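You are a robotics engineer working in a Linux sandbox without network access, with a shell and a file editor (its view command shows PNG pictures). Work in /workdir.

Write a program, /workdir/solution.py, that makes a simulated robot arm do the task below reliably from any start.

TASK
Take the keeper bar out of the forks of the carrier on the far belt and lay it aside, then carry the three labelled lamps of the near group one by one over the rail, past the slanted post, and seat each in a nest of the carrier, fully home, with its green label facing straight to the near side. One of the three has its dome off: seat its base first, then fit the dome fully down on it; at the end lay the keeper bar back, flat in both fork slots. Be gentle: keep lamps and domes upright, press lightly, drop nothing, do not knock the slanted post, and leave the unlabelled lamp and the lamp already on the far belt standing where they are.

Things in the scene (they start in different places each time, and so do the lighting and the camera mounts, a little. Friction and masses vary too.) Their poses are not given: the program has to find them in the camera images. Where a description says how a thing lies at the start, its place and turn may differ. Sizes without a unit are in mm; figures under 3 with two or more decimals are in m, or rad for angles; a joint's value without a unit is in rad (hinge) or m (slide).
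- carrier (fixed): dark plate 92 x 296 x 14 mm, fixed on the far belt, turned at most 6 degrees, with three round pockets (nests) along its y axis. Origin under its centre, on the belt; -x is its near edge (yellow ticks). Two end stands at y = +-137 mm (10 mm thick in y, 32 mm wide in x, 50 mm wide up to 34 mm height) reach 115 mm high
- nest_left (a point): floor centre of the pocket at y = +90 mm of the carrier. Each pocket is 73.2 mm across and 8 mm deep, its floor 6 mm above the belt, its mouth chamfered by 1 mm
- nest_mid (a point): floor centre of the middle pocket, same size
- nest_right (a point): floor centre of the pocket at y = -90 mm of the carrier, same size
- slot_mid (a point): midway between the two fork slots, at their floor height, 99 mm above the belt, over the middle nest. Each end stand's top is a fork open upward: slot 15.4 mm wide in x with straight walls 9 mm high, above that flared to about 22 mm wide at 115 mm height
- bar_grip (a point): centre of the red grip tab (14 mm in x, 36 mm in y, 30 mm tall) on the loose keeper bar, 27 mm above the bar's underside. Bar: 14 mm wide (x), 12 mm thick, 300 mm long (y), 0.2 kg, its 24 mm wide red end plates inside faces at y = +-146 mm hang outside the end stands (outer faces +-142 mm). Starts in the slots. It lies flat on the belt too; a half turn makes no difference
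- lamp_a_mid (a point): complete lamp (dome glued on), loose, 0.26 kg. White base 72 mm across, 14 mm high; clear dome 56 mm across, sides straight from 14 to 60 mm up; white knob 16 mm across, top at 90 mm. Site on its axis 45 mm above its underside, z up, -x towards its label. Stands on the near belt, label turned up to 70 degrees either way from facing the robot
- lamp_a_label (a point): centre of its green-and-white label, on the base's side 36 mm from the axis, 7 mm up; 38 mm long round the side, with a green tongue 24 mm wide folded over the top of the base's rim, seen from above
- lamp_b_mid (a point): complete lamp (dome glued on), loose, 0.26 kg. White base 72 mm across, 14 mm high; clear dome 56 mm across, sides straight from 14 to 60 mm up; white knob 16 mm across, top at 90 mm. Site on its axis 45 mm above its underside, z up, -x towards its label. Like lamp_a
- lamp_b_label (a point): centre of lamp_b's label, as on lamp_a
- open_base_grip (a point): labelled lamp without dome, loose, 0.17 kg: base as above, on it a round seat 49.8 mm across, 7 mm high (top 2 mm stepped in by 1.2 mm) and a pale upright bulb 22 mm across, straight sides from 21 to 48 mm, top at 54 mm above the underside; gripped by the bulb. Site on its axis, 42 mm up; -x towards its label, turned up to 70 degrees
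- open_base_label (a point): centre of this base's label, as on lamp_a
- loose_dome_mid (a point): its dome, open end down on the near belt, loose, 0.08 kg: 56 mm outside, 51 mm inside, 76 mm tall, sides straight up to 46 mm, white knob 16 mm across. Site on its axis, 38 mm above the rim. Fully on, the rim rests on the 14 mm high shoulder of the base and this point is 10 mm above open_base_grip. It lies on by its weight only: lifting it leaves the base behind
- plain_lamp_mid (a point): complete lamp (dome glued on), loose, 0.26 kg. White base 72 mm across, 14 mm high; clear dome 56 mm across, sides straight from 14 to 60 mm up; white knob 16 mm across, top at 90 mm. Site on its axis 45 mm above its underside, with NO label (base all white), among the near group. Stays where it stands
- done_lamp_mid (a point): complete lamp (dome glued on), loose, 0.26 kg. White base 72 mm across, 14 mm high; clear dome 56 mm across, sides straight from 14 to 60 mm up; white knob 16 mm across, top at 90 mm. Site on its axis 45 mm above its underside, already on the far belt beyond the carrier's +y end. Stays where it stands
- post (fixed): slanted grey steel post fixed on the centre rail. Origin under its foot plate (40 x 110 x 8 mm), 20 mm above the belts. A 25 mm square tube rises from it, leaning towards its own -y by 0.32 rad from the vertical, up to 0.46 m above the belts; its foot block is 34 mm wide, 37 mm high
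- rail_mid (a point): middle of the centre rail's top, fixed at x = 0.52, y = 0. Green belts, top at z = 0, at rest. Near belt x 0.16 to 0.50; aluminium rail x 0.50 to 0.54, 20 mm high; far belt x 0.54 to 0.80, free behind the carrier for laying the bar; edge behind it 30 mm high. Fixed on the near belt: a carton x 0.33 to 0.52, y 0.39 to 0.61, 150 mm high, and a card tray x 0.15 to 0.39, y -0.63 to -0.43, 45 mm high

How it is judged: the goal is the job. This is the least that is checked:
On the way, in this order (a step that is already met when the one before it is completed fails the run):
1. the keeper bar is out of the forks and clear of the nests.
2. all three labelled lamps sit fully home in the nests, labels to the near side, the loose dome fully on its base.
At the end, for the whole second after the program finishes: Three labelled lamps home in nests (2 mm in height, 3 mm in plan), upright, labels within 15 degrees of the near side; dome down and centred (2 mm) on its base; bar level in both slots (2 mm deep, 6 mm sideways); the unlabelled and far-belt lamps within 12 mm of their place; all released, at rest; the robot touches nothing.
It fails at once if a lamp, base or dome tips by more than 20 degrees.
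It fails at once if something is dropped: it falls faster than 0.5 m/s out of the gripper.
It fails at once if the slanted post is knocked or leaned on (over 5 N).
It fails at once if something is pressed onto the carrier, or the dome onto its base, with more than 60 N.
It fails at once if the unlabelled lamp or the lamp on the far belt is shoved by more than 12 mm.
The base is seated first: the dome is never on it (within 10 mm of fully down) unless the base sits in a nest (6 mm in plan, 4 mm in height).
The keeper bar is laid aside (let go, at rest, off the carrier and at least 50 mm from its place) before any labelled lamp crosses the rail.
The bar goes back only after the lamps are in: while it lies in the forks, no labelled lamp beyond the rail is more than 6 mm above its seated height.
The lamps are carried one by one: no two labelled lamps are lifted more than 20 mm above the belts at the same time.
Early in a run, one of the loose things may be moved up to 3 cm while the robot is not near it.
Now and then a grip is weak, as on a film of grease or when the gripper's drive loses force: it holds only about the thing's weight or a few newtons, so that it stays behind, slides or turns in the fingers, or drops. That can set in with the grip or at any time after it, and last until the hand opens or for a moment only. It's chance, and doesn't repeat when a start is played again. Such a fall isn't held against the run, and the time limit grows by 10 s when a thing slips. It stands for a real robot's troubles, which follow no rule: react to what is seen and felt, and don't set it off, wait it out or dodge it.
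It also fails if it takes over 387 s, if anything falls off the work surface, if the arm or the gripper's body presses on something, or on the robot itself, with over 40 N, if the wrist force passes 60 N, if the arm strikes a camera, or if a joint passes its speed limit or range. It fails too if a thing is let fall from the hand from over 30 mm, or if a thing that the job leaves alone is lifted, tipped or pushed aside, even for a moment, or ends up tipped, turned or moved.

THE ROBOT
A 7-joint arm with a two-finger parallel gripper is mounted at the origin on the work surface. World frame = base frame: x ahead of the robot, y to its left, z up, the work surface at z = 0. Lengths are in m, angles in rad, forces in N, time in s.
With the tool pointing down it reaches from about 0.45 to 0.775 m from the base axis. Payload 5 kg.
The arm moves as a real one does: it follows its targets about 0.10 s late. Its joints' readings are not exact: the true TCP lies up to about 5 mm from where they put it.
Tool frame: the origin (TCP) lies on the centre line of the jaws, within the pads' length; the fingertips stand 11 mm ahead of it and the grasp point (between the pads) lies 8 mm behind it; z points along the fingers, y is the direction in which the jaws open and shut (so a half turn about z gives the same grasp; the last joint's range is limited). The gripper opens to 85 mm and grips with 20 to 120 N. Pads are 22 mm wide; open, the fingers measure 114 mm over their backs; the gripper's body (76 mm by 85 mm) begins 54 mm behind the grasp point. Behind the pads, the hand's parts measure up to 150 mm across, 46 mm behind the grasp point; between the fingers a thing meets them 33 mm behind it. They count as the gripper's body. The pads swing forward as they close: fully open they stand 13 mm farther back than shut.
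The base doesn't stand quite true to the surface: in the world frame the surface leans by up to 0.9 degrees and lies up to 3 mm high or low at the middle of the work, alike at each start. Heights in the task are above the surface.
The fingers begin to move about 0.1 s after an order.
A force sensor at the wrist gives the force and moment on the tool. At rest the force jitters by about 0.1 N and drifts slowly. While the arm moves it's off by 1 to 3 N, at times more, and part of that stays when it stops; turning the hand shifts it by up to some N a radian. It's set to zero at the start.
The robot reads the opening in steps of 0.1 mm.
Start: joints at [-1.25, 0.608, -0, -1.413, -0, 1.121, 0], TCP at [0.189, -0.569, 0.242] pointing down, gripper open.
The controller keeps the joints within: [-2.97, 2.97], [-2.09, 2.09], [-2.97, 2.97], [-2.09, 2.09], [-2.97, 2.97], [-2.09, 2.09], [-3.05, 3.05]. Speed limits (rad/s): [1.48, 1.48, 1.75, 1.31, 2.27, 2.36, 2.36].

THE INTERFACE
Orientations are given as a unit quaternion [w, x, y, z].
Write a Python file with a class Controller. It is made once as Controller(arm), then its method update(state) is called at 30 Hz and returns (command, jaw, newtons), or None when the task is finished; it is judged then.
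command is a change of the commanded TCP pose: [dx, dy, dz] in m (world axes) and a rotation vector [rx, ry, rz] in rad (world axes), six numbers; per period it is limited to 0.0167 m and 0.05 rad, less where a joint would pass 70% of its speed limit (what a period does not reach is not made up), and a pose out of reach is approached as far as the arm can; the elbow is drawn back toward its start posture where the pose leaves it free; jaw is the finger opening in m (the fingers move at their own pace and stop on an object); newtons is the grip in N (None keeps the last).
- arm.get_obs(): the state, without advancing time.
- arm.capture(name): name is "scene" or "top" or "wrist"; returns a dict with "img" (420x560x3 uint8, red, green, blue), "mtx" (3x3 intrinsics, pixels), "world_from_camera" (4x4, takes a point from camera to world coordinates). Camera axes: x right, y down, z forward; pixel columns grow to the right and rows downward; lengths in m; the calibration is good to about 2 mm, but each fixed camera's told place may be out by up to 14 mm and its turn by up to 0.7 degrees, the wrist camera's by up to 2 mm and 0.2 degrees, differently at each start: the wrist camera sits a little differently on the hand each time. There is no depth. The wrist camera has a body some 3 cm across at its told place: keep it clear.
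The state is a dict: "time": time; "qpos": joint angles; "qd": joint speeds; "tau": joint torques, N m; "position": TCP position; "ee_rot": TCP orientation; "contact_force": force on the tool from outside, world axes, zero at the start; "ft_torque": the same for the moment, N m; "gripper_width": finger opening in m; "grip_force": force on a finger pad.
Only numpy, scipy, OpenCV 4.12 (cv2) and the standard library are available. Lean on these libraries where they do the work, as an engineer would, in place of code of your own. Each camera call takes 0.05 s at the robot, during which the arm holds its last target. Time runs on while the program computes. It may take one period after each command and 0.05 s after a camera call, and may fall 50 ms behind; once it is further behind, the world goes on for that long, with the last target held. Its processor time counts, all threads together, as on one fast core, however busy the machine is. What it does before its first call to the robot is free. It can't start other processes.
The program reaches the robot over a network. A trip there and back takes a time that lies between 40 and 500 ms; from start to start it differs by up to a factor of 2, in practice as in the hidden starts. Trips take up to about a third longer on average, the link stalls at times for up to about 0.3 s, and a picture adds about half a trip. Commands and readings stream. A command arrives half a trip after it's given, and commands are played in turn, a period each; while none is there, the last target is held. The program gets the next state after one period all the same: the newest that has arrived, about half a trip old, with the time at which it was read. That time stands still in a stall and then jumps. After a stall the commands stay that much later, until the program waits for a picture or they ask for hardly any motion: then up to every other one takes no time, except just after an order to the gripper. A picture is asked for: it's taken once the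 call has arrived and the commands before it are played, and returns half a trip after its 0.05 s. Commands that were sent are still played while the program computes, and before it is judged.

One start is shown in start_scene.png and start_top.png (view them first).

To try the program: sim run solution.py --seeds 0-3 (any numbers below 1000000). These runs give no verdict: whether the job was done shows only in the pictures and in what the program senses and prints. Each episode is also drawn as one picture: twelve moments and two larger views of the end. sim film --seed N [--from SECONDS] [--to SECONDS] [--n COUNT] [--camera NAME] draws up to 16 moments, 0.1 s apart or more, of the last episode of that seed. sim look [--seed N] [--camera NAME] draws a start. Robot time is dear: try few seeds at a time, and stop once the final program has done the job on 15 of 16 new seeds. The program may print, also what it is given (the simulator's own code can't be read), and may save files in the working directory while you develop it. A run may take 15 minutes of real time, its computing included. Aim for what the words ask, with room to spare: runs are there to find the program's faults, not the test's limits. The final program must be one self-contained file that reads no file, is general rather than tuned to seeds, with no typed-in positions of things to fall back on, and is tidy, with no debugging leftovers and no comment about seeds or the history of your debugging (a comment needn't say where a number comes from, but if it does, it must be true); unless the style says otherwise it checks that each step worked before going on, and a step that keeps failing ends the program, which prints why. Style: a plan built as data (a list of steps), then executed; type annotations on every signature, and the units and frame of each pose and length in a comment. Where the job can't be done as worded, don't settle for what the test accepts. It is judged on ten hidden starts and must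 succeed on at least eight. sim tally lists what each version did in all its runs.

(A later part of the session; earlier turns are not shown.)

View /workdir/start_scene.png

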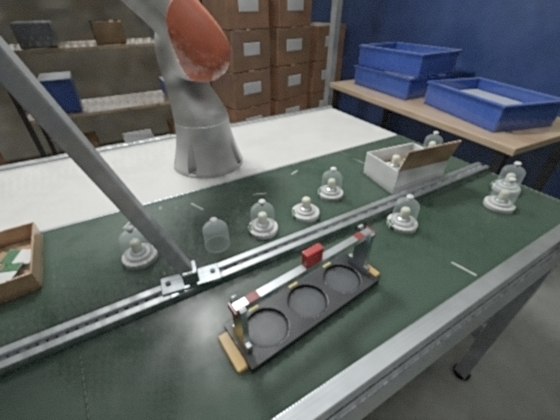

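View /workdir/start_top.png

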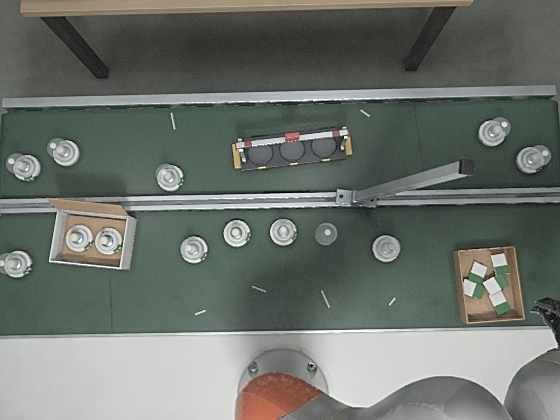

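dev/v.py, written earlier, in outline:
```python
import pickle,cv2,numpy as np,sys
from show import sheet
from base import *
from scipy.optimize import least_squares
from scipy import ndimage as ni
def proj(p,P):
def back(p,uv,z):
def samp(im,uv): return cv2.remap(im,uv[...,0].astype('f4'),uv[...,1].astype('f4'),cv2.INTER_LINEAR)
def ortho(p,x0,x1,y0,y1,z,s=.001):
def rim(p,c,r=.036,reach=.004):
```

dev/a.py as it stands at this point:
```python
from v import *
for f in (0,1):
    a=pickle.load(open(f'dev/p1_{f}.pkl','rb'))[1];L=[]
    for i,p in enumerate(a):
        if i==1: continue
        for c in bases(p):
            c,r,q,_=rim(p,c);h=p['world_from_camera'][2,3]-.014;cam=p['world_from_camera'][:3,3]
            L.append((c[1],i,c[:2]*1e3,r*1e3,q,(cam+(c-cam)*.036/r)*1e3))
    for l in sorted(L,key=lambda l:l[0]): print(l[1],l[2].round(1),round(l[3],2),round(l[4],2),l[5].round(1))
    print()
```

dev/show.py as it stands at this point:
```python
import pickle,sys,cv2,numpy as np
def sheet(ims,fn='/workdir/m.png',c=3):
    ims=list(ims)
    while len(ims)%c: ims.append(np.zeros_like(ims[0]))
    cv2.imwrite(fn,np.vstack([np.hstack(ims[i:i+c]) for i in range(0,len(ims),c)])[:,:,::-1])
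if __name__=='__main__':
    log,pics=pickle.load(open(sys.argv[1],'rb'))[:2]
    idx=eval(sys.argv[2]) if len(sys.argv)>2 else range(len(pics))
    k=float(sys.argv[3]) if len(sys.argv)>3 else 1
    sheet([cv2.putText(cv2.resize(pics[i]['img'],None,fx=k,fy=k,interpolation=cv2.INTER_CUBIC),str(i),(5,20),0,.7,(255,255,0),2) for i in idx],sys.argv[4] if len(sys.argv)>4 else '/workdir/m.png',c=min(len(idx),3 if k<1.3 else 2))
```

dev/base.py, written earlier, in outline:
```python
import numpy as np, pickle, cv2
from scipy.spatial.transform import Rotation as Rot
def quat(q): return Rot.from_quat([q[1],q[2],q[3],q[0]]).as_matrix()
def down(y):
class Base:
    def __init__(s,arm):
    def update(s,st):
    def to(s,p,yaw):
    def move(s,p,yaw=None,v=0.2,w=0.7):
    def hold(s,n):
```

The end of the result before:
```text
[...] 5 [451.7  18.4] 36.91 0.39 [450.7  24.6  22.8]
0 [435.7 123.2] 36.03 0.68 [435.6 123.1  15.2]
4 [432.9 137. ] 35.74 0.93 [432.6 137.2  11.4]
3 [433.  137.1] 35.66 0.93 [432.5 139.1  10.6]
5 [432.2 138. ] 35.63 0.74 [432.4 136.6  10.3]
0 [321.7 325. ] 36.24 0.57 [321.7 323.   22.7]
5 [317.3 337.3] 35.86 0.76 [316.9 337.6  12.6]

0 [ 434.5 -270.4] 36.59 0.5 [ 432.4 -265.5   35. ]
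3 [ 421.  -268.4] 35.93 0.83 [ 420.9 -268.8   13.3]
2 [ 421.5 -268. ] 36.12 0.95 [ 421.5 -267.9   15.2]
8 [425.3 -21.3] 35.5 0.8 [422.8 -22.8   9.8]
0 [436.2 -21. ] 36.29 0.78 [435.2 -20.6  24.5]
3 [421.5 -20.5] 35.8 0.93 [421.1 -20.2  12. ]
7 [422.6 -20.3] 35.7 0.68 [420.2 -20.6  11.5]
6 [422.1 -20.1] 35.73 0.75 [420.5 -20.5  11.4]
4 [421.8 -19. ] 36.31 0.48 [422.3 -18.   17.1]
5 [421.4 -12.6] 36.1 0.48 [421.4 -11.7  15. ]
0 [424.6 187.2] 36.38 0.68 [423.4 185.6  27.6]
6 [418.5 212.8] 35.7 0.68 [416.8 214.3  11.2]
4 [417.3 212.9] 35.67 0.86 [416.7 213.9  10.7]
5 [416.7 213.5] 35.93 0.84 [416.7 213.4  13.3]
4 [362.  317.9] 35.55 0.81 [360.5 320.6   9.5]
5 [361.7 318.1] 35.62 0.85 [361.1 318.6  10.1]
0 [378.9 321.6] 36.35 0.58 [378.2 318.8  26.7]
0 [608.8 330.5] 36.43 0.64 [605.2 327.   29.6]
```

```bash
cd /workdir; cat > dev/b.py <<'E'
from v import *
# triangulate ticks, red patches and belt tapes from blob centroids; check straightness of the rail
def blobs(m,w,lo,hi):
    n,l,s,c=cv2.connectedComponentsWithStats(m.astype('u1'));o=[]
    for i in range(1,n):
        if lo<s[i,4]<hi and s[i,0]>0 and s[i,1]>0 and s[i,0]+s[i,2]<560:
            o.append((c[i],np.argwhere(l==i)[:,::-1]))
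    return o
ims=[]
for f in (0,1):
    a=pickle.load(open(f'dev/p1_{f}.pkl','rb'))[1];T=[]
    for i in range(2,12):
        p=a[i];im=p['img'].astype('f4');y=np.minimum(im[...,0],im[...,1])-im[...,2]
        for c,px in blobs(y>38,y,20,400):
            P=back(p,c,.014);r=cv2.minAreaRect((back(p,px,.014)[:,:2]*1e3).astype('f4'))[1]
            if P[0]>.55 and 17<max(r)<24 and min(r)<8: T.append((P,i,c,r,y[px[:,1],px[:,0]].max()))
    T.sort(key=lambda t:t[0][1])
    for t in T: print(t[1],(t[0]*1e3).round(1),np.round(sorted(t[3]),1),t[4])
    y0=T[0][0][1];k=[round((t[0][1]-y0)/.09)-1 for t in T]
    for nfree in (5,7,10,11):
      def res(q):
        q=np.r_[q,np.zeros(11-len(q))];o=[]
        for t,j in zip(T,k):
            p=dict(a[t[1]]);W=p['world_from_camera'].copy();R=quat(p['st']['ee_rot']);W[:3,3]+=R@[q[5],q[6],0];W[:3,:3]=W[:3,:3]@Rot.from_rotvec(q[7:10]).as_matrix();p['world_from_camera']=W
            u=proj(p,q[:3]+.09*j*np.array([-np.sin(q[3]),np.cos(q[3]),q[4]]));d=u-p['mtx'][:2,2];u=u+d*q[10]*(d@d)/375**2
            o+=list(u-t[2])
        return np.r_[o,q[7:10]/.002*.2]
      r=least_squares(res,np.r_[T[0][0][0],y0+.09,.014,np.zeros(nfree-3)]);print((r.x*1e3).round(1),r.fun.std())
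    c=r.x
    for i in (6,7,8,9): ims.append(ortho(a[i],c[0]-.02,c[0]+.11,c[1]-.17,c[1]+.17,c[2],.0004)[0][:324,:849])
sheet(ims,c=2)
E
python3 dev/b.py
```

View /workdir/m.png

```text
6 [ 584.4 -125.7   14. ] [ 3.5 17.1] 50.0
8 [582.8 -37.2  14. ] [ 3.4 18.3] 55.0
10 [582.6 -36.8  14. ] [ 3.5 18.1] 53.0
9 [583.1 -36.3  14. ] [ 3.2 17.3] 52.0
6 [581.9 -36.1  14. ] [ 2.7 17. ] 50.0
8 [580.7  53.2  14. ] [ 3.3 17.5] 53.0
[582.6 -36.6  14.2  18.7  22.6] 0.3709169394878494
[582.7 -36.7  13.2  20.6   7.4   0.4   0.2] 0.2802680968052195
[582.8 -36.6  13.1  24.3   4.8  -0.7  -0.6   3.6   2.5  -1.1] 0.21937791566438222
[582.9 -36.7  13.3  24.9   2.3  -0.7  -0.6   3.6   2.5  -1.2  -4.6] 0.21890633057535738
8 [603.9 -53.1  14. ] [ 5.2 19.8] 67.0
7 [601.1 -52.3  14. ] [ 5.  19.4] 63.0
6 [600.8 -52.1  14. ] [ 4.8 18.8] 64.0
10 [601.6 -50.5  14. ] [ 4.7 19.5] 66.0
9 [602.6 -50.3  14. ] [ 4.9 19.2] 65.0
8 [610.5  36.1  14. ] [ 5.3 19.8] 70.0
6 [607.5  37.4  14. ] [ 4.8 18.5] 66.0
10 [608.1  38.6  14. ] [ 4.3 18.8] 61.0
9 [609.3  38.9  14. ] [ 4.2 18.3] 58.0
7 [614.8 126.3  14. ] [ 4.5 18.1] 61.0
6 [614.4 126.6  14. ] [ 3.9 18.1] 59.0
11 [613.5 128.1  14. ] [ 4.1 19.2] 64.0
[608.3  38.2  13.8 -69.8 -20.1] 0.9339861797479078
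[609.5  37.8  12.  -73.3  -6.3   1.9  -0.6] 0.2717680387669421
[609.6  37.9  11.9 -71.9  -5.4   1.3  -1.6   2.1   3.1  -1.3] 0.2109031718421062
[609.6  37.8  12.2 -72.2  -4.6   1.2  -1.5   2.3   3.1  -1.3  -6.2] 0.2074994270705316
```

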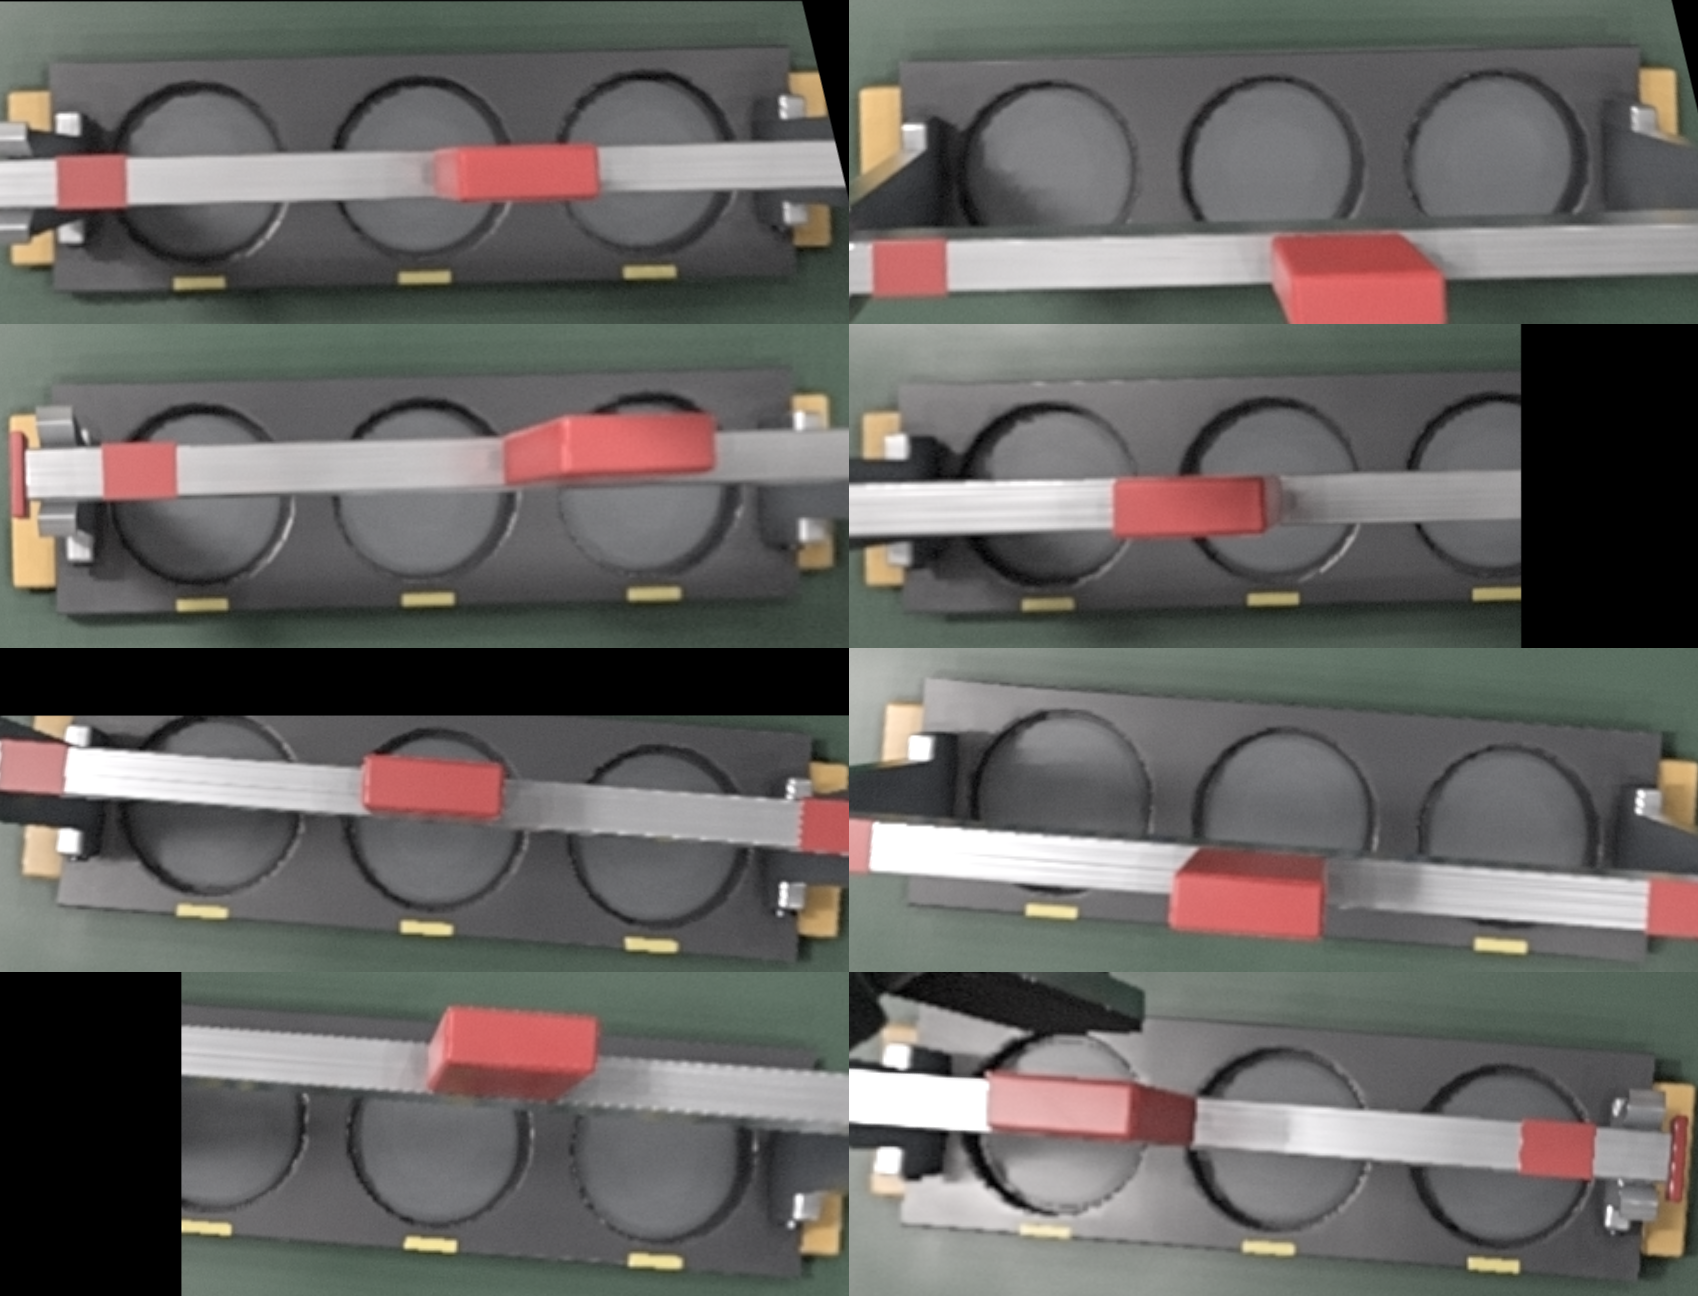

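```bash
cd /workdir; cat > dev/s1.py <<'E'
"""Take the keeper bar off the carrier, seat three labelled lamps, fit the dome, put the bar back.

Units are m, rad, N and s; picture coordinates are (column, row) in pixels.
A pose is [x, y, z, yaw, lean_x, lean_y]: a turn about z, then a lean given as a rotation vector.
Poses and points are in the world (base) frame unless a comment names one of these:
  hand frame   origin at the TCP, z up (against the fingers), x to the wrist camera, jaws along y
  own frame    of a thing: origin at the centre of its underside, z up, -x to its label or near edge
"""
from __future__ import annotations

import itertools
from dataclasses import dataclass
from typing import Any, Callable, Generator, Optional, Sequence

import cv2
import numpy as np
from scipy import ndimage
from scipy.optimize import least_squares
from scipy.spatial.transform import Rotation

cv2.setNumThreads(1)

Array = np.ndarray
Motion = Generator[Array, None, Any]  # yields one command a period, may return a result

# Sizes of the things, m, each in its own frame.
BASE_RADIUS, BASE_HEIGHT, SEAT_HEIGHT = 0.036, 0.014, 0.007
DOME_RADIUS, KNOB_RADIUS = 0.028, 0.008
PLATE_TOP, NEST_FLOOR, NEST_RADIUS = 0.014, 0.006, 0.0366
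NEST_Y = {"left": 0.09, "mid": 0.0, "right": -0.09}
STAND_Y, STAND_TOP, SLOT_FLOOR = 0.137, 0.115, 0.099
BAR_THICKNESS, TAB_TOP, BAND_Y = 0.012, 0.042, 0.108  # BAND_Y: centres of the bar's red bands
POST_LEAN = 0.32  # rad from the vertical

# The fixed furniture, m, world frame.
RAIL_X, RAIL_TOP, POST_TOP, BACK_EDGE_X = 0.52, 0.02, 0.46, 0.80
CARTON = np.array([[0.33, 0.39, 0.0], [0.52, 0.61, 0.15]])  # opposite corners
NEAR_BELT = np.array([[0.16, -0.43], [0.50, 0.39]])  # corners in plan, between tray and carton
FAR_BELT = np.array([[0.54, -0.43], [0.80, 0.43]])  # corners in plan


class StepFailed(Exception):
    """A step did not do what it should; the message says why."""


# ---------------------------------------------------------------- geometry

def wrap(angle: float) -> float:
    """The same angle within +-pi, rad."""
    return (angle + np.pi) % (2 * np.pi) - np.pi


def make_pose(point: Sequence[float], yaw: float = 0.0) -> Array:
    """The upright pose at a point (m) with a yaw (rad)."""
    return np.array([point[0], point[1], point[2], yaw, 0.0, 0.0])


def at_height(pose: Array, z: float) -> Array:
    """The upright pose with the same plan place and yaw, at world height z (m)."""
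    return make_pose([pose[0], pose[1], z], pose[3])


def rotation(pose: Array) -> Array:
    """The 3x3 matrix from a pose's axes to the world's."""
    lean = cv2.Rodrigues(np.array([pose[4], pose[5], 0.0]))[0]
    return lean @ cv2.Rodrigues(np.array([0.0, 0.0, pose[3]]))[0]


def to_world(pose: Array, points: Any) -> Array:
    """Points (m) from a pose's frame to the world frame."""
    return pose[:3] + np.asarray(points) @ rotation(pose).T


def to_local(pose: Array, points: Array) -> Array:
    """Points (m) from the world frame to a pose's frame."""
    return (points - pose[:3]) @ rotation(pose)


def shifted(pose: Array, offset: Any) -> Array:
    """A pose moved by an offset (m) along its own axes."""
    return np.r_[to_world(pose, offset), pose[3:]]


def plan_distance(a: Array, b: Array) -> float:
    """Distance in plan between two poses or points, m."""
    return float(np.linalg.norm(a[:2] - b[:2]))


def lean_of(pose: Array) -> float:
    """Angle between a pose's z axis and the vertical, rad."""
    return float(np.linalg.norm(pose[4:]))


def heading(angles: Any) -> Array:
    """Level unit vectors at the given angles (rad) from x."""
    return np.stack([np.cos(angles), np.sin(angles), np.zeros_like(angles)], axis=-1)


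# ---------------------------------------------------------------- pictures

WHITE, YELLOW, RED, DARK = range(4)  # tones: mixes of red, green and blue
TONE_MIX = np.array([[0.5, 0, 0.5], [0.5, 0.5, -1], [0.5, -1, 0.5], [-0.5, 0, -0.5]], np.float32)


class View:
    """A picture with the pose of the camera that took it."""

    def __init__(self, shot: dict, hand: Optional[Array] = None, opening: float = 0.0) -> None:
        """For the wrist camera, give the hand's pose and the jaws' opening (m)."""
        self.tones = shot["img"].astype(np.float32) @ TONE_MIX.T
        self.mtx = np.array(shot["mtx"])
        self.axes = np.array(shot["world_from_camera"])[:3, :3]
        self.eye = np.array(shot["world_from_camera"])[:3, 3]  # m, world
        self.hand, self.opening = hand, opening

    def project(self, points: Array) -> Array:
        """Pixels of world points (m)."""
        rays = (points - self.eye) @ (self.axes @ self.mtx.T)
        return rays[..., :2] / np.maximum(rays[..., 2:], 1e-3)

    def read(self, pixels: Array) -> Array:
        """The tones at a list or grid of pixels."""
        grid = pixels.reshape(-1, pixels.shape[-2], 2).astype(np.float32)
        tones = cv2.remap(self.tones, grid, None, cv2.INTER_LINEAR, borderMode=cv2.BORDER_REPLICATE)
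        return tones.reshape(*pixels.shape[:-1], -1)

    def sample(self, points: Array) -> Array:
        """The tones seen at a list or grid of world points (m)."""
        return self.read(self.project(points))

    def sees(self, points: Array) -> Array:
        """Which world points (m) are in the picture and not behind the gripper."""
        pixels = self.project(points)
        seen = np.all((pixels > 3) & (pixels < np.array(self.tones.shape[1::-1]) - 4), axis=-1)
        if self.hand is None:
            return seen
        eye = to_local(self.hand, self.eye)
        rays = to_local(self.hand, points) - eye
        for face in (0.013, -0.013):  # the fingers' front and back, m, hand frame
            cross = eye + rays * (face - eye[0]) / np.minimum(rays[..., :1], -1e-6)
            finger = (cross[..., 2] > -0.012) & (np.abs(cross[..., 1]) > self.opening / 2 - 0.003)
            seen &= ~finger & (cross[..., 2] < 0.045)
        return seen

    def plan_view(self, area: Array, z: float, cell: float) -> tuple[Array, Array]:
        """A grid of world points over an area (corners in plan) at height z, and its tones; m."""
        xs, ys = (np.arange(low, high, cell) for low, high in area.T)
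        grid = np.stack(np.broadcast_arrays(xs[:, None], ys[None, :], z), axis=-1)
        return grid, self.sample(grid)


# ---------------------------------------------------------------- outlines and their fit

@dataclass(frozen=True)
class Outline:
    """A level contour across which a tone falls outwards. Lengths in m, own frame."""
    tone: int
    points: Array  # Nx3, with z = 0
    normals: Array  # Nx3, outwards
    z_away: float  # its height where it faces away from the camera; NaN if unseen there
    z_facing: float  # its height where it faces the camera; NaN if unseen there

    def seen_from(self, eye: Array) -> tuple[Array, Array]:
        """Points and anticlockwise tangents of what a camera at eye (m, own frame) sees."""
        facing = np.sum((eye - self.points) * self.normals, axis=1) > 0
        z = np.where(facing, self.z_facing, self.z_away)
        keep = np.isfinite(z)
        return np.c_[self.points[:, :2], z][keep], np.cross([0, 0, 1], self.normals)[keep]


@dataclass(frozen=True)
class Ball:
    """The silhouette of a pale ball on the thing's axis. Lengths in m, own frame."""
    z: float
    radius: float
    tone: int = WHITE

    def seen_from(self, eye: Array) -> tuple[Array, Array]:
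        """Points and anticlockwise tangents of what a camera at eye (m, own frame) sees."""
        centre = np.array([0.0, 0.0, self.z])
        towards = Rotation.align_vectors([eye - centre], [[0, 0, 1]])[0]
        angles = np.linspace(0, 2 * np.pi, 32, endpoint=False)
        return (centre + self.radius * towards.apply(heading(angles)),
                towards.apply(heading(angles + np.pi / 2)))


Model = Sequence[Outline | Ball]


def circle(tone: int, radius: float, z_away: float, z_facing: float, y: float = 0.0,
           count: int = 120) -> Outline:
    """A round outline about (0, y); m, own frame."""
    normals = heading(np.linspace(0, 2 * np.pi, count, endpoint=False))
    return Outline(tone, radius * normals + [0, y, 0], normals, z_away, z_facing)


def rectangle(tone: int, centre: Sequence[float], size: Sequence[float], z_away: float,
              z_facing: float, spacing: float = 0.0015) -> Outline:
    """A rectangular outline without its corners; m, own frame."""
    points, normals = [], []
    for axis, sign in itertools.product((0, 1), (-1, 1)):
        normal, along = sign * np.eye(3)[axis], np.eye(3)[1 - axis]
        half = size[1 - axis] / 2 - 0.0015
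        for s in np.linspace(-half, half, max(4, int(2 * half / spacing))):
            points.append(np.r_[centre, 0.0] + normal * size[axis] / 2 + s * along)
            normals.append(normal)
    return Outline(tone, np.array(points), np.array(normals), z_away, z_facing)


@dataclass(frozen=True)
class Edges:
    """Model points matched to the edges of one picture."""
    view: View
    points: Array  # m, own frame
    pixels: Array  # where the edges were found
    normals: Array  # unit vectors across the edges, in the picture
    sought: int  # how many points were looked for

    def misfit(self, pose: Array, mount: Array) -> Array:
        """Pixels between model and edges, with the camera moved by mount (x, y; m, hand frame)."""
        points = to_world(pose, self.points) - rotation(self.view.hand)[:, :2] @ mount
        return np.sum((self.view.project(points) - self.pixels) * self.normals, axis=1)


def find_edges(view: View, model: Model, pose: Array, reach: float) -> Edges:
    """Look up to reach pixels either side of a model at a pose for the edges it should make."""
    parts = [part.seen_from(to_local(pose, view.eye)) for part in model]
    tones = np.concatenate([np.full(len(p), part.tone) for part, (p, _) in zip(model, parts)])
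    points, tangents = (np.concatenate(column) for column in zip(*parts))
    seen = view.sees(to_world(pose, points))
    if not seen.any():
        return Edges(view, np.zeros((0, 3)), np.zeros((0, 2)), np.zeros((0, 2)), 0)
    points, tangents, tones = points[seen], tangents[seen], tones[seen]
    pixels = view.project(to_world(pose, points))
    along = view.project(to_world(pose, points + 1e-4 * tangents)) - pixels
    normals = along[:, ::-1] * [-1, 1] / np.linalg.norm(along, axis=1, keepdims=True)
    step, rows = 0.25, np.arange(len(points))  # step in pixels
    offsets = np.arange(-reach - 2, reach + 2 + step, step)
    profiles = view.read(pixels[:, None] + offsets[:, None] * normals[:, None])[rows, :, tones]
    fall = -ndimage.gaussian_filter1d(profiles, 0.7 / step, axis=1, order=1, mode="nearest") / step
    peaks = (fall == ndimage.maximum_filter1d(fall, 5, axis=1)) & (np.abs(offsets) <= reach)
    merit = np.where(peaks & (fall > 3.0), fall / (1 + (offsets / reach) ** 2), 0.0)
    best = merit.argmax(axis=1)
    found = merit[rows, best] > 0
    pixels = pixels + offsets[best, None] * normals
    return Edges(view, points[found], pixels[found], normals[found], len(rows))


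@dataclass(frozen=True)
class Fit:
    """The result of fitting a model to pictures."""
    pose: Array  # world
    mount: Array  # correction of the wrist camera's place: x, y in m, hand frame
    support: float  # share of the model's visible points that lie on an edge


def fit_model(views: Sequence[View], model: Model, guess: Array, spread: Sequence[float],
              reaches: Sequence[float] = (8, 4, 2), mount_spread: float = 0.0) -> Fit:
    """Refine a pose on wrist pictures, searching for edges within each of reaches (pixels) in turn.

    spread says how far each of the pose's six numbers may be out (m, rad; 0 holds it fixed),
    mount_spread the same for the camera's place on the hand (m).
    """
    start, scale = np.r_[guess, 0.0, 0.0], np.r_[spread, mount_spread, mount_spread]
    basis = np.diag(scale)[:, scale > 0]

    def unpack(change: Array) -> list[Array]:
        return np.split(start + basis @ change, [6])

    def misfit(change: Array, matches: list[Edges]) -> Array:
        return np.concatenate([edges.misfit(*unpack(change)) for edges in matches])

    def cost(change: Array, matches: list[Edges], softness: float) -> Array:
        error = misfit(change, matches) / softness
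        return np.r_[np.sign(error) * np.sqrt(np.log1p(error ** 2)), change]

    change = np.zeros(basis.shape[1])
    for reach in reaches:
        pose, mount = unpack(change)
        matches = [find_edges(v, model, pose - make_pose(rotation(v.hand)[:, :2] @ mount), reach)
                   for v in views]
        change = least_squares(cost, change, args=(matches, reach / 4), ftol=1e-4, max_nfev=20).x
    support = np.sum(np.abs(misfit(change, matches)) < 1.0) / max(sum(m.sought for m in matches), 30)
    return Fit(*unpack(change), float(support))


# ---------------------------------------------------------------- the things

@dataclass(frozen=True, eq=False)
class Kind:
    """How a kind of thing looks and is gripped. Lengths in m, own frame."""
    name: str
    model: Model
    mark_z: float  # height of the feature by which it is first spotted
    grip_z: float  # height of the TCP when it is gripped
    width: float  # between the pads
    opening: float  # of the jaws, to pass over it
    radius: float  # of its underside


BASE_RIM = circle(WHITE, BASE_RADIUS - 0.0001, BASE_HEIGHT, BASE_HEIGHT)
LAMP_KNOB, DOME_KNOB = Ball(0.082, KNOB_RADIUS), Ball(0.068, KNOB_RADIUS)
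DOME_RIM = [circle(WHITE, DOME_RADIUS, np.nan, 0.0), circle(DARK, DOME_RADIUS - 0.001, 0.0, np.nan)]
BAR_MODEL = [rectangle(RED, (0, 0), (0.014, 0.036), TAB_TOP, BAR_THICKNESS),
             *(rectangle(RED, (0, y), (0.014, 0.018), BAR_THICKNESS, BAR_THICKNESS)
               for y in (-BAND_Y, BAND_Y))]
TICKS = [rectangle(YELLOW, (-0.043, y), (0.005, 0.020), PLATE_TOP, PLATE_TOP) for y in NEST_Y.values()]
POCKETS = [circle(DARK, NEST_RADIUS + 0.0005, PLATE_TOP - 0.0005, np.nan, y, 60) for y in NEST_Y.values()]

LAMP = Kind("lamp", [BASE_RIM, LAMP_KNOB], BASE_HEIGHT, 0.052, 0.056, 0.076, BASE_RADIUS)
BASE = Kind("open base", [BASE_RIM], BASE_HEIGHT, 0.037, 0.022, 0.045, BASE_RADIUS)
DOME = Kind("dome", [*DOME_RIM, DOME_KNOB], DOME_KNOB.z, 0.038, 0.056, 0.076, DOME_RADIUS)
BAR = Kind("keeper bar", BAR_MODEL, 0.030, 0.027, 0.014, 0.036, 0.012)


E
cat > dev/c.py <<'E'
import sys,pickle,time
sys.path.insert(0,'dev')
from s1 import *
from show import sheet
from base import quat
np.set_printoptions(precision=2,suppress=True,linewidth=150)
def V(p):
    v=View(p,make_pose(p['st']['position'],p['yaw']),.085);v.img=p['img'];return v
def bias(views,model,f,reach=3):
    for part in model:
        o=[]
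        for v in views:
            e=find_edges(v,[part],f.pose-make_pose(rotation(v.hand)[:,:2]@f.mount),reach)
            if len(e.points)<8: o.append('-');continue
            m=-e.misfit(f.pose,f.mount)
            d=np.linalg.norm(to_world(f.pose,e.points)-v.eye,axis=1)/375*1e3
            c=e.points[:,:2]-(part.points[:,:2].mean(0) if hasattr(part,'points') else 0)
            n=part.normals[[np.argmin(np.linalg.norm(part.points[:,:2]-p[:2],axis=1)) for p in e.points]][:,:2] if hasattr(part,'points') else c/np.linalg.norm(c,axis=1)[:,None]
            r=least_squares(lambda q:np.r_[n@q[:2]+q[2]-m*d,q*.3],np.zeros(3),loss='cauchy',f_scale=.4);o.append(f'{r.x}/{np.median(abs(r.fun)):.2f}')
        print('    ',part.tone,*o)
if __name__=='__main__':
  for f,g,dg in ((0,[.625,-.036,0,.02],[.428,-.104,0]),(1,[.652,.035,0,-.07],[.41,-.18,0])):
    a=[V(p) for p in pickle.load(open(f'dev/p1_{f}.pkl','rb'))[1]]
    vs=a[6:11]
    for m in (POCKETS,TICKS+POCKETS,TICKS):
        t=time.process_time();F=fit_model(vs,m,np.r_[g,0,0],[.01,.01,.004,.05,.01,.01],mount_spread=.002);print(F.pose*1e3,F.mount*1e3,F.support,time.process_time()-t)
    bias(vs,TICKS+POCKETS,F)
    for v in a: v.eye+=rotation(v.hand)[:,:2]@F.mount
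    B=fit_model(vs,BAR_MODEL,shifted(F.pose,[0,0,.099]),[.005,.005,.005,.03,.01,.0]);print('bar',to_local(F.pose,B.pose[:3])*1e3,B.pose[3:]*1e3,B.support);bias(vs,BAR_MODEL,B,5)
    vs=[a[i] for i in (2,3,4,6,10)]
    D=fit_model(vs,DOME.model,make_pose(dg),[.01,.01,.003,0,0,0],(20,12,8,4,2));print('dome',D.pose*1e3,D.support);bias(vs,DOME.model,D)
    vs=[a[i] for i in (3,4,5,10,11)]
    D=fit_model(vs,LAMP.model,make_pose([[.433,.137,0],[.421,-.02,0]][f]),[.01,.01,.003,0,0,0]);print('lamp',D.pose*1e3,D.support);bias(vs,LAMP.model,D)
E
python3 dev/c.py
```

```text
[626.73 -35.68  -2.02  22.38  -3.93  -2.15] [ 0.84 -0.03] 0.6361867704280155 0.046612953999999984
[626.03 -35.65  -0.75  23.45   0.68  -3.58] [ 0.59 -0.08] 0.6571428571428571 0.04639720299999994
[625.84 -35.82  -1.01  24.3   -1.66   3.07] [ 0.81 -0.07] 0.7487437185929648 0.03647916200000001
     1 [-0.11  0.61  0.09]/0.20 - [0.03 0.3  0.03]/0.06 [0.04 0.09 0.07]/0.11 -
     1 [-0.05  0.39  0.18]/0.13 - [0.08 0.04 0.18]/0.10 [ 0.01 -0.1   0.1 ]/0.11 [-0.01 -0.23  0.02]/0.15
     1 [-0.    0.22  0.27]/0.02 - [ 0.05 -0.49  0.34]/0.10 [ 0.    0.17 -0.02]/0.02 [-0.04 -0.21 -0.11]/0.07
     3 [ 1.11  0.53 -0.36]/0.30 [ 0.11  0.01 -0.08]/0.36 [ 1.25  0.16 -0.48]/0.24 [ 0.88 -0.72  0.07]/0.15 -
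     3 [ 1.3   0.13 -0.73]/0.29 [0.91 0.32 0.07]/0.21 [ 1.17 -0.37 -0.78]/0.24 [ 0.92 -0.09 -0.11]/0.23 [ 0.14 -0.33  0.42]/0.26
     3 [0.69 1.63 0.38]/0.21 [1.24 0.55 0.03]/0.22 [ 0.53 -0.13  0.16]/0.24 [ 0.11 -1.64  0.35]/0.30 -
bar [ 0.94 -0.92 97.48] [27.38 -0.53  3.07] 0.3780821917808219
     2 [ 0.15  0.48 -0.27]/0.11 [-0.78  0.09 -0.76]/0.08 [ 1.24 -0.09 -1.08]/0.13 [-0.42  0.24 -0.29]/0.12 -
     2 - - - - -
     2 [0.15 0.   0.94]/0.06 [-0.6   0.    0.65]/0.04 [0.62 0.   0.69]/0.07 [-0.18 -0.    0.94]/0.09 -
dome [416.84 -94.52   1.8    0.     0.     0.  ] 0.6841379310344827
     0 [0.29 0.81 1.02]/0.17 [0.11 0.08 0.51]/0.12 [-0.17  0.61  0.61]/0.10 [0.28 0.17 0.66]/0.12 [-0.51 -0.88  0.55]/0.09
     3 [0.11 0.88 0.06]/0.19 [-0.51 -0.21  0.3 ]/0.10 [-0.34  0.47  0.23]/0.08 [ 0.08 -0.11  0.1 ]/0.09 [-0.71 -1.16  0.73]/0.09
     0 [ 0.78  3.17 -0.93]/0.26 [-0.11  0.28 -0.16]/0.10 [ 0.18 -0.79 -0.18]/0.26 [-0.85 -0.95 -0.34]/0.13 [-1.01 -0.61 -0.44]/0.18
lamp [433.34 137.39  -1.64   0.     0.     0.  ] 0.7116279069767442
     0 [ 0.19  0.44 -0.1 ]/0.19 [ 0.17 -0.18 -0.02]/0.17 [-0.46  0.39 -0.16]/0.19 [0.06 0.53 0.39]/0.18 [ 0.09 -0.96 -0.2 ]/0.20
     0 [ 0.08  3.61 -0.07]/0.42 [-0.13  1.17 -0.8 ]/0.21 [ 1.66 -3.03 -1.03]/0.25 - [-0.87  1.2  -0.01]/0.09
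[653.14  34.57  -3.65 -73.14  -0.84   2.81] [2.17 0.58] 0.6402569593147751 0.046481612999999866
[652.69  34.71  -2.89 -74.53  -0.05  14.68] [2.21 0.64] 0.7225433526011561 0.04797413500000003
[652.82  34.5   -1.91 -75.17  -1.07   1.36] [2.34 0.68] 0.8914141414141414 0.03574070099999993
     1 [-0.09  0.27  0.01]/0.09 [-0.01  0.25  0.12]/0.11 [-0.01  0.24 -0.09]/0.10 [ 0.09 -0.29  0.11]/0.06 -
     1 [0.02 0.32 0.17]/0.15 [-0.41  0.    0.41]/0.07 [0.09 0.35 0.19]/0.11 [0.09 0.11 0.15]/0.06 [-0.05 -0.58  0.11]/0.05
     1 [0.   0.15 0.2 ]/0.19 [-0.15 -0.07  0.29]/0.14 [0.14 0.19 0.31]/0.17 [ 0.02 -0.28  0.18]/0.10 [-0.04 -0.4   0.12]/0.11
     3 [ 0.06 -0.58 -0.02]/0.19 [ 0.8  -0.75  0.02]/0.24 - [ 0.57 -0.67  0.15]/0.20 -
     3 [ 0.67  0.51 -0.51]/0.33 [-0.42  0.59 -0.26]/0.18 [ 1.27  0.1  -0.7 ]/0.25 [ 0.51 -0.87  0.03]/0.17 -
     3 [ 0.42  0.85 -0.14]/0.21 [ 0.33  0.52 -0.15]/0.30 [ 0.31  0.27 -0.86]/0.33 [ 0.57 -0.05 -0.41]/0.35 [ 0.17  0.15 -1.18]/0.21
bar [ 1.31  0.75 96.89] [-72.48 -22.03   1.36] 0.4160756501182033
     2 [ 1.12  1.01 -1.23]/0.11 [-0.54  0.   -0.5 ]/0.08 [ 0.33 -0.11 -0.37]/0.12 [ 0.36 -0.49 -0.16]/0.19 -
     2 [-0.48  0.    0.81]/0.13 [-0.71  0.    0.58]/0.06 [-0.32  0.    0.48]/0.08 [-0.37  0.    0.51]/0.06 -
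     2 [0.76 0.   1.01]/0.12 [-1.08  0.    0.71]/0.05 - - -
dome [ 406.52 -176.75    2.05    0.      0.      0.  ] 0.6501240694789082
     0 [ 0.26 -0.4   0.9 ]/0.12 [-0.15 -0.29  0.67]/0.12 [-0.48  0.81  0.56]/0.12 - -
     3 [ 0.09 -0.56  0.33]/0.14 [-0.05 -0.28  0.57]/0.16 [-0.73  0.17  0.04]/0.13 - -
     0 [ 0.29  0.98 -0.41]/0.13 [-0.39 -0.45 -0.25]/0.14 - - -
lamp [422.87 -19.99  -2.91   0.     0.     0.  ] 0.7039586919104991
     0 [0.52 0.17 0.2 ]/0.13 [0.14 0.31 0.17]/0.23 [-0.26 -0.08  0.18]/0.21 [-0.12 -0.02 -0.04]/0.15 [-0.85  0.15 -0.71]/0.26
     0 [-0.68  2.89 -1.11]/0.26 [-0.52 -2.39 -0.36]/0.17 - [ 0.07 -0.45 -0.17]/0.39 -
```

```bash
cd /workdir; cat > dev/d.py <<'E'
from c import *
import v as vv
ims=[]
for f,g in ((0,[.625,-.036,0,.02]),(1,[.652,.035,0,-.07])):
    a=[V(p) for p in pickle.load(open(f'dev/p1_{f}.pkl','rb'))[1]]
    F=fit_model(a[6:11],TICKS,np.r_[g,0,0],[.01,.01,.004,.05,.01,.0],mount_spread=.002)
    for v in a[2:]: v.eye+=rotation(v.hand)[:,:2]@F.mount
    for v in a[6:10]:
        y=np.arange(-.16,.16,.0002);P=to_world(F.pose,np.c_[0*y,y,0*y+.111]);r=v.sample(P)[:,RED]>22
        print((y[1:][r[1:]!=r[:-1]]*1e3))
    # nest rim by eye: polar unwrap about tick-predicted centre
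    for i,ny in ((7,0),(10,0),(10,.09)):
        v=a[i];s=np.linspace(-.052,.052,560);P=np.stack(np.broadcast_arrays(-s[:,None],ny-s[None],.014),-1)
        im=vv.samp(v.img,v.project(to_world(F.pose,P)));im=np.clip(im*1.6,0,255).astype('u1')
        for t in np.linspace(0,6.28,40): cv2.circle(im,(int(round(279.5+.0376/.104*559*np.cos(t))),int(round(279.5+.0376/.104*559*np.sin(t)))),1,(255,0,0),-1)
        for x in (-.046,.046): im[int(round(279.5+x/.104*559)),::8]=(255,0,0)
        ims.append(im)
    p=pickle.load(open(f'dev/p1_{f}.pkl','rb'))[1][0]
    print('post',vv.back(p,[[486,164],[460,175]][f],.46),vv.back(p,[[368,196],[344,204]][f],.04))
sheet(ims)
E
python3 dev/d.py
```

View /workdir/m.png

```text
[-29.6  17.2 105.4 125.2 146.6 149.6]
[-105.4  -24.8   16.6  105.   125.   146.   149.4]
[-40.2  17.2 105.2 125.2 146.4 149.8]
[-14.   27.8 105.2 124.4 146.4 148. ]
post [ 0.52 -0.37  0.46] [ 0.52 -0.23  0.04]
[-148.  -144.4 -123.8 -103.4  -18.4   22.2  107.8  125.2  148.   149.6]
[-148.2 -144.6 -124.  -103.8  -16.8   24.4  107.2  125.2]
[-147.8 -144.4 -124.2 -103.4  -19.8    5.4   13.4   18.6]
[-148.6 -145.4 -124.2 -104.   -13.6   38. ]
post [ 0.52 -0.33  0.46] [ 0.53 -0.19  0.04]
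```

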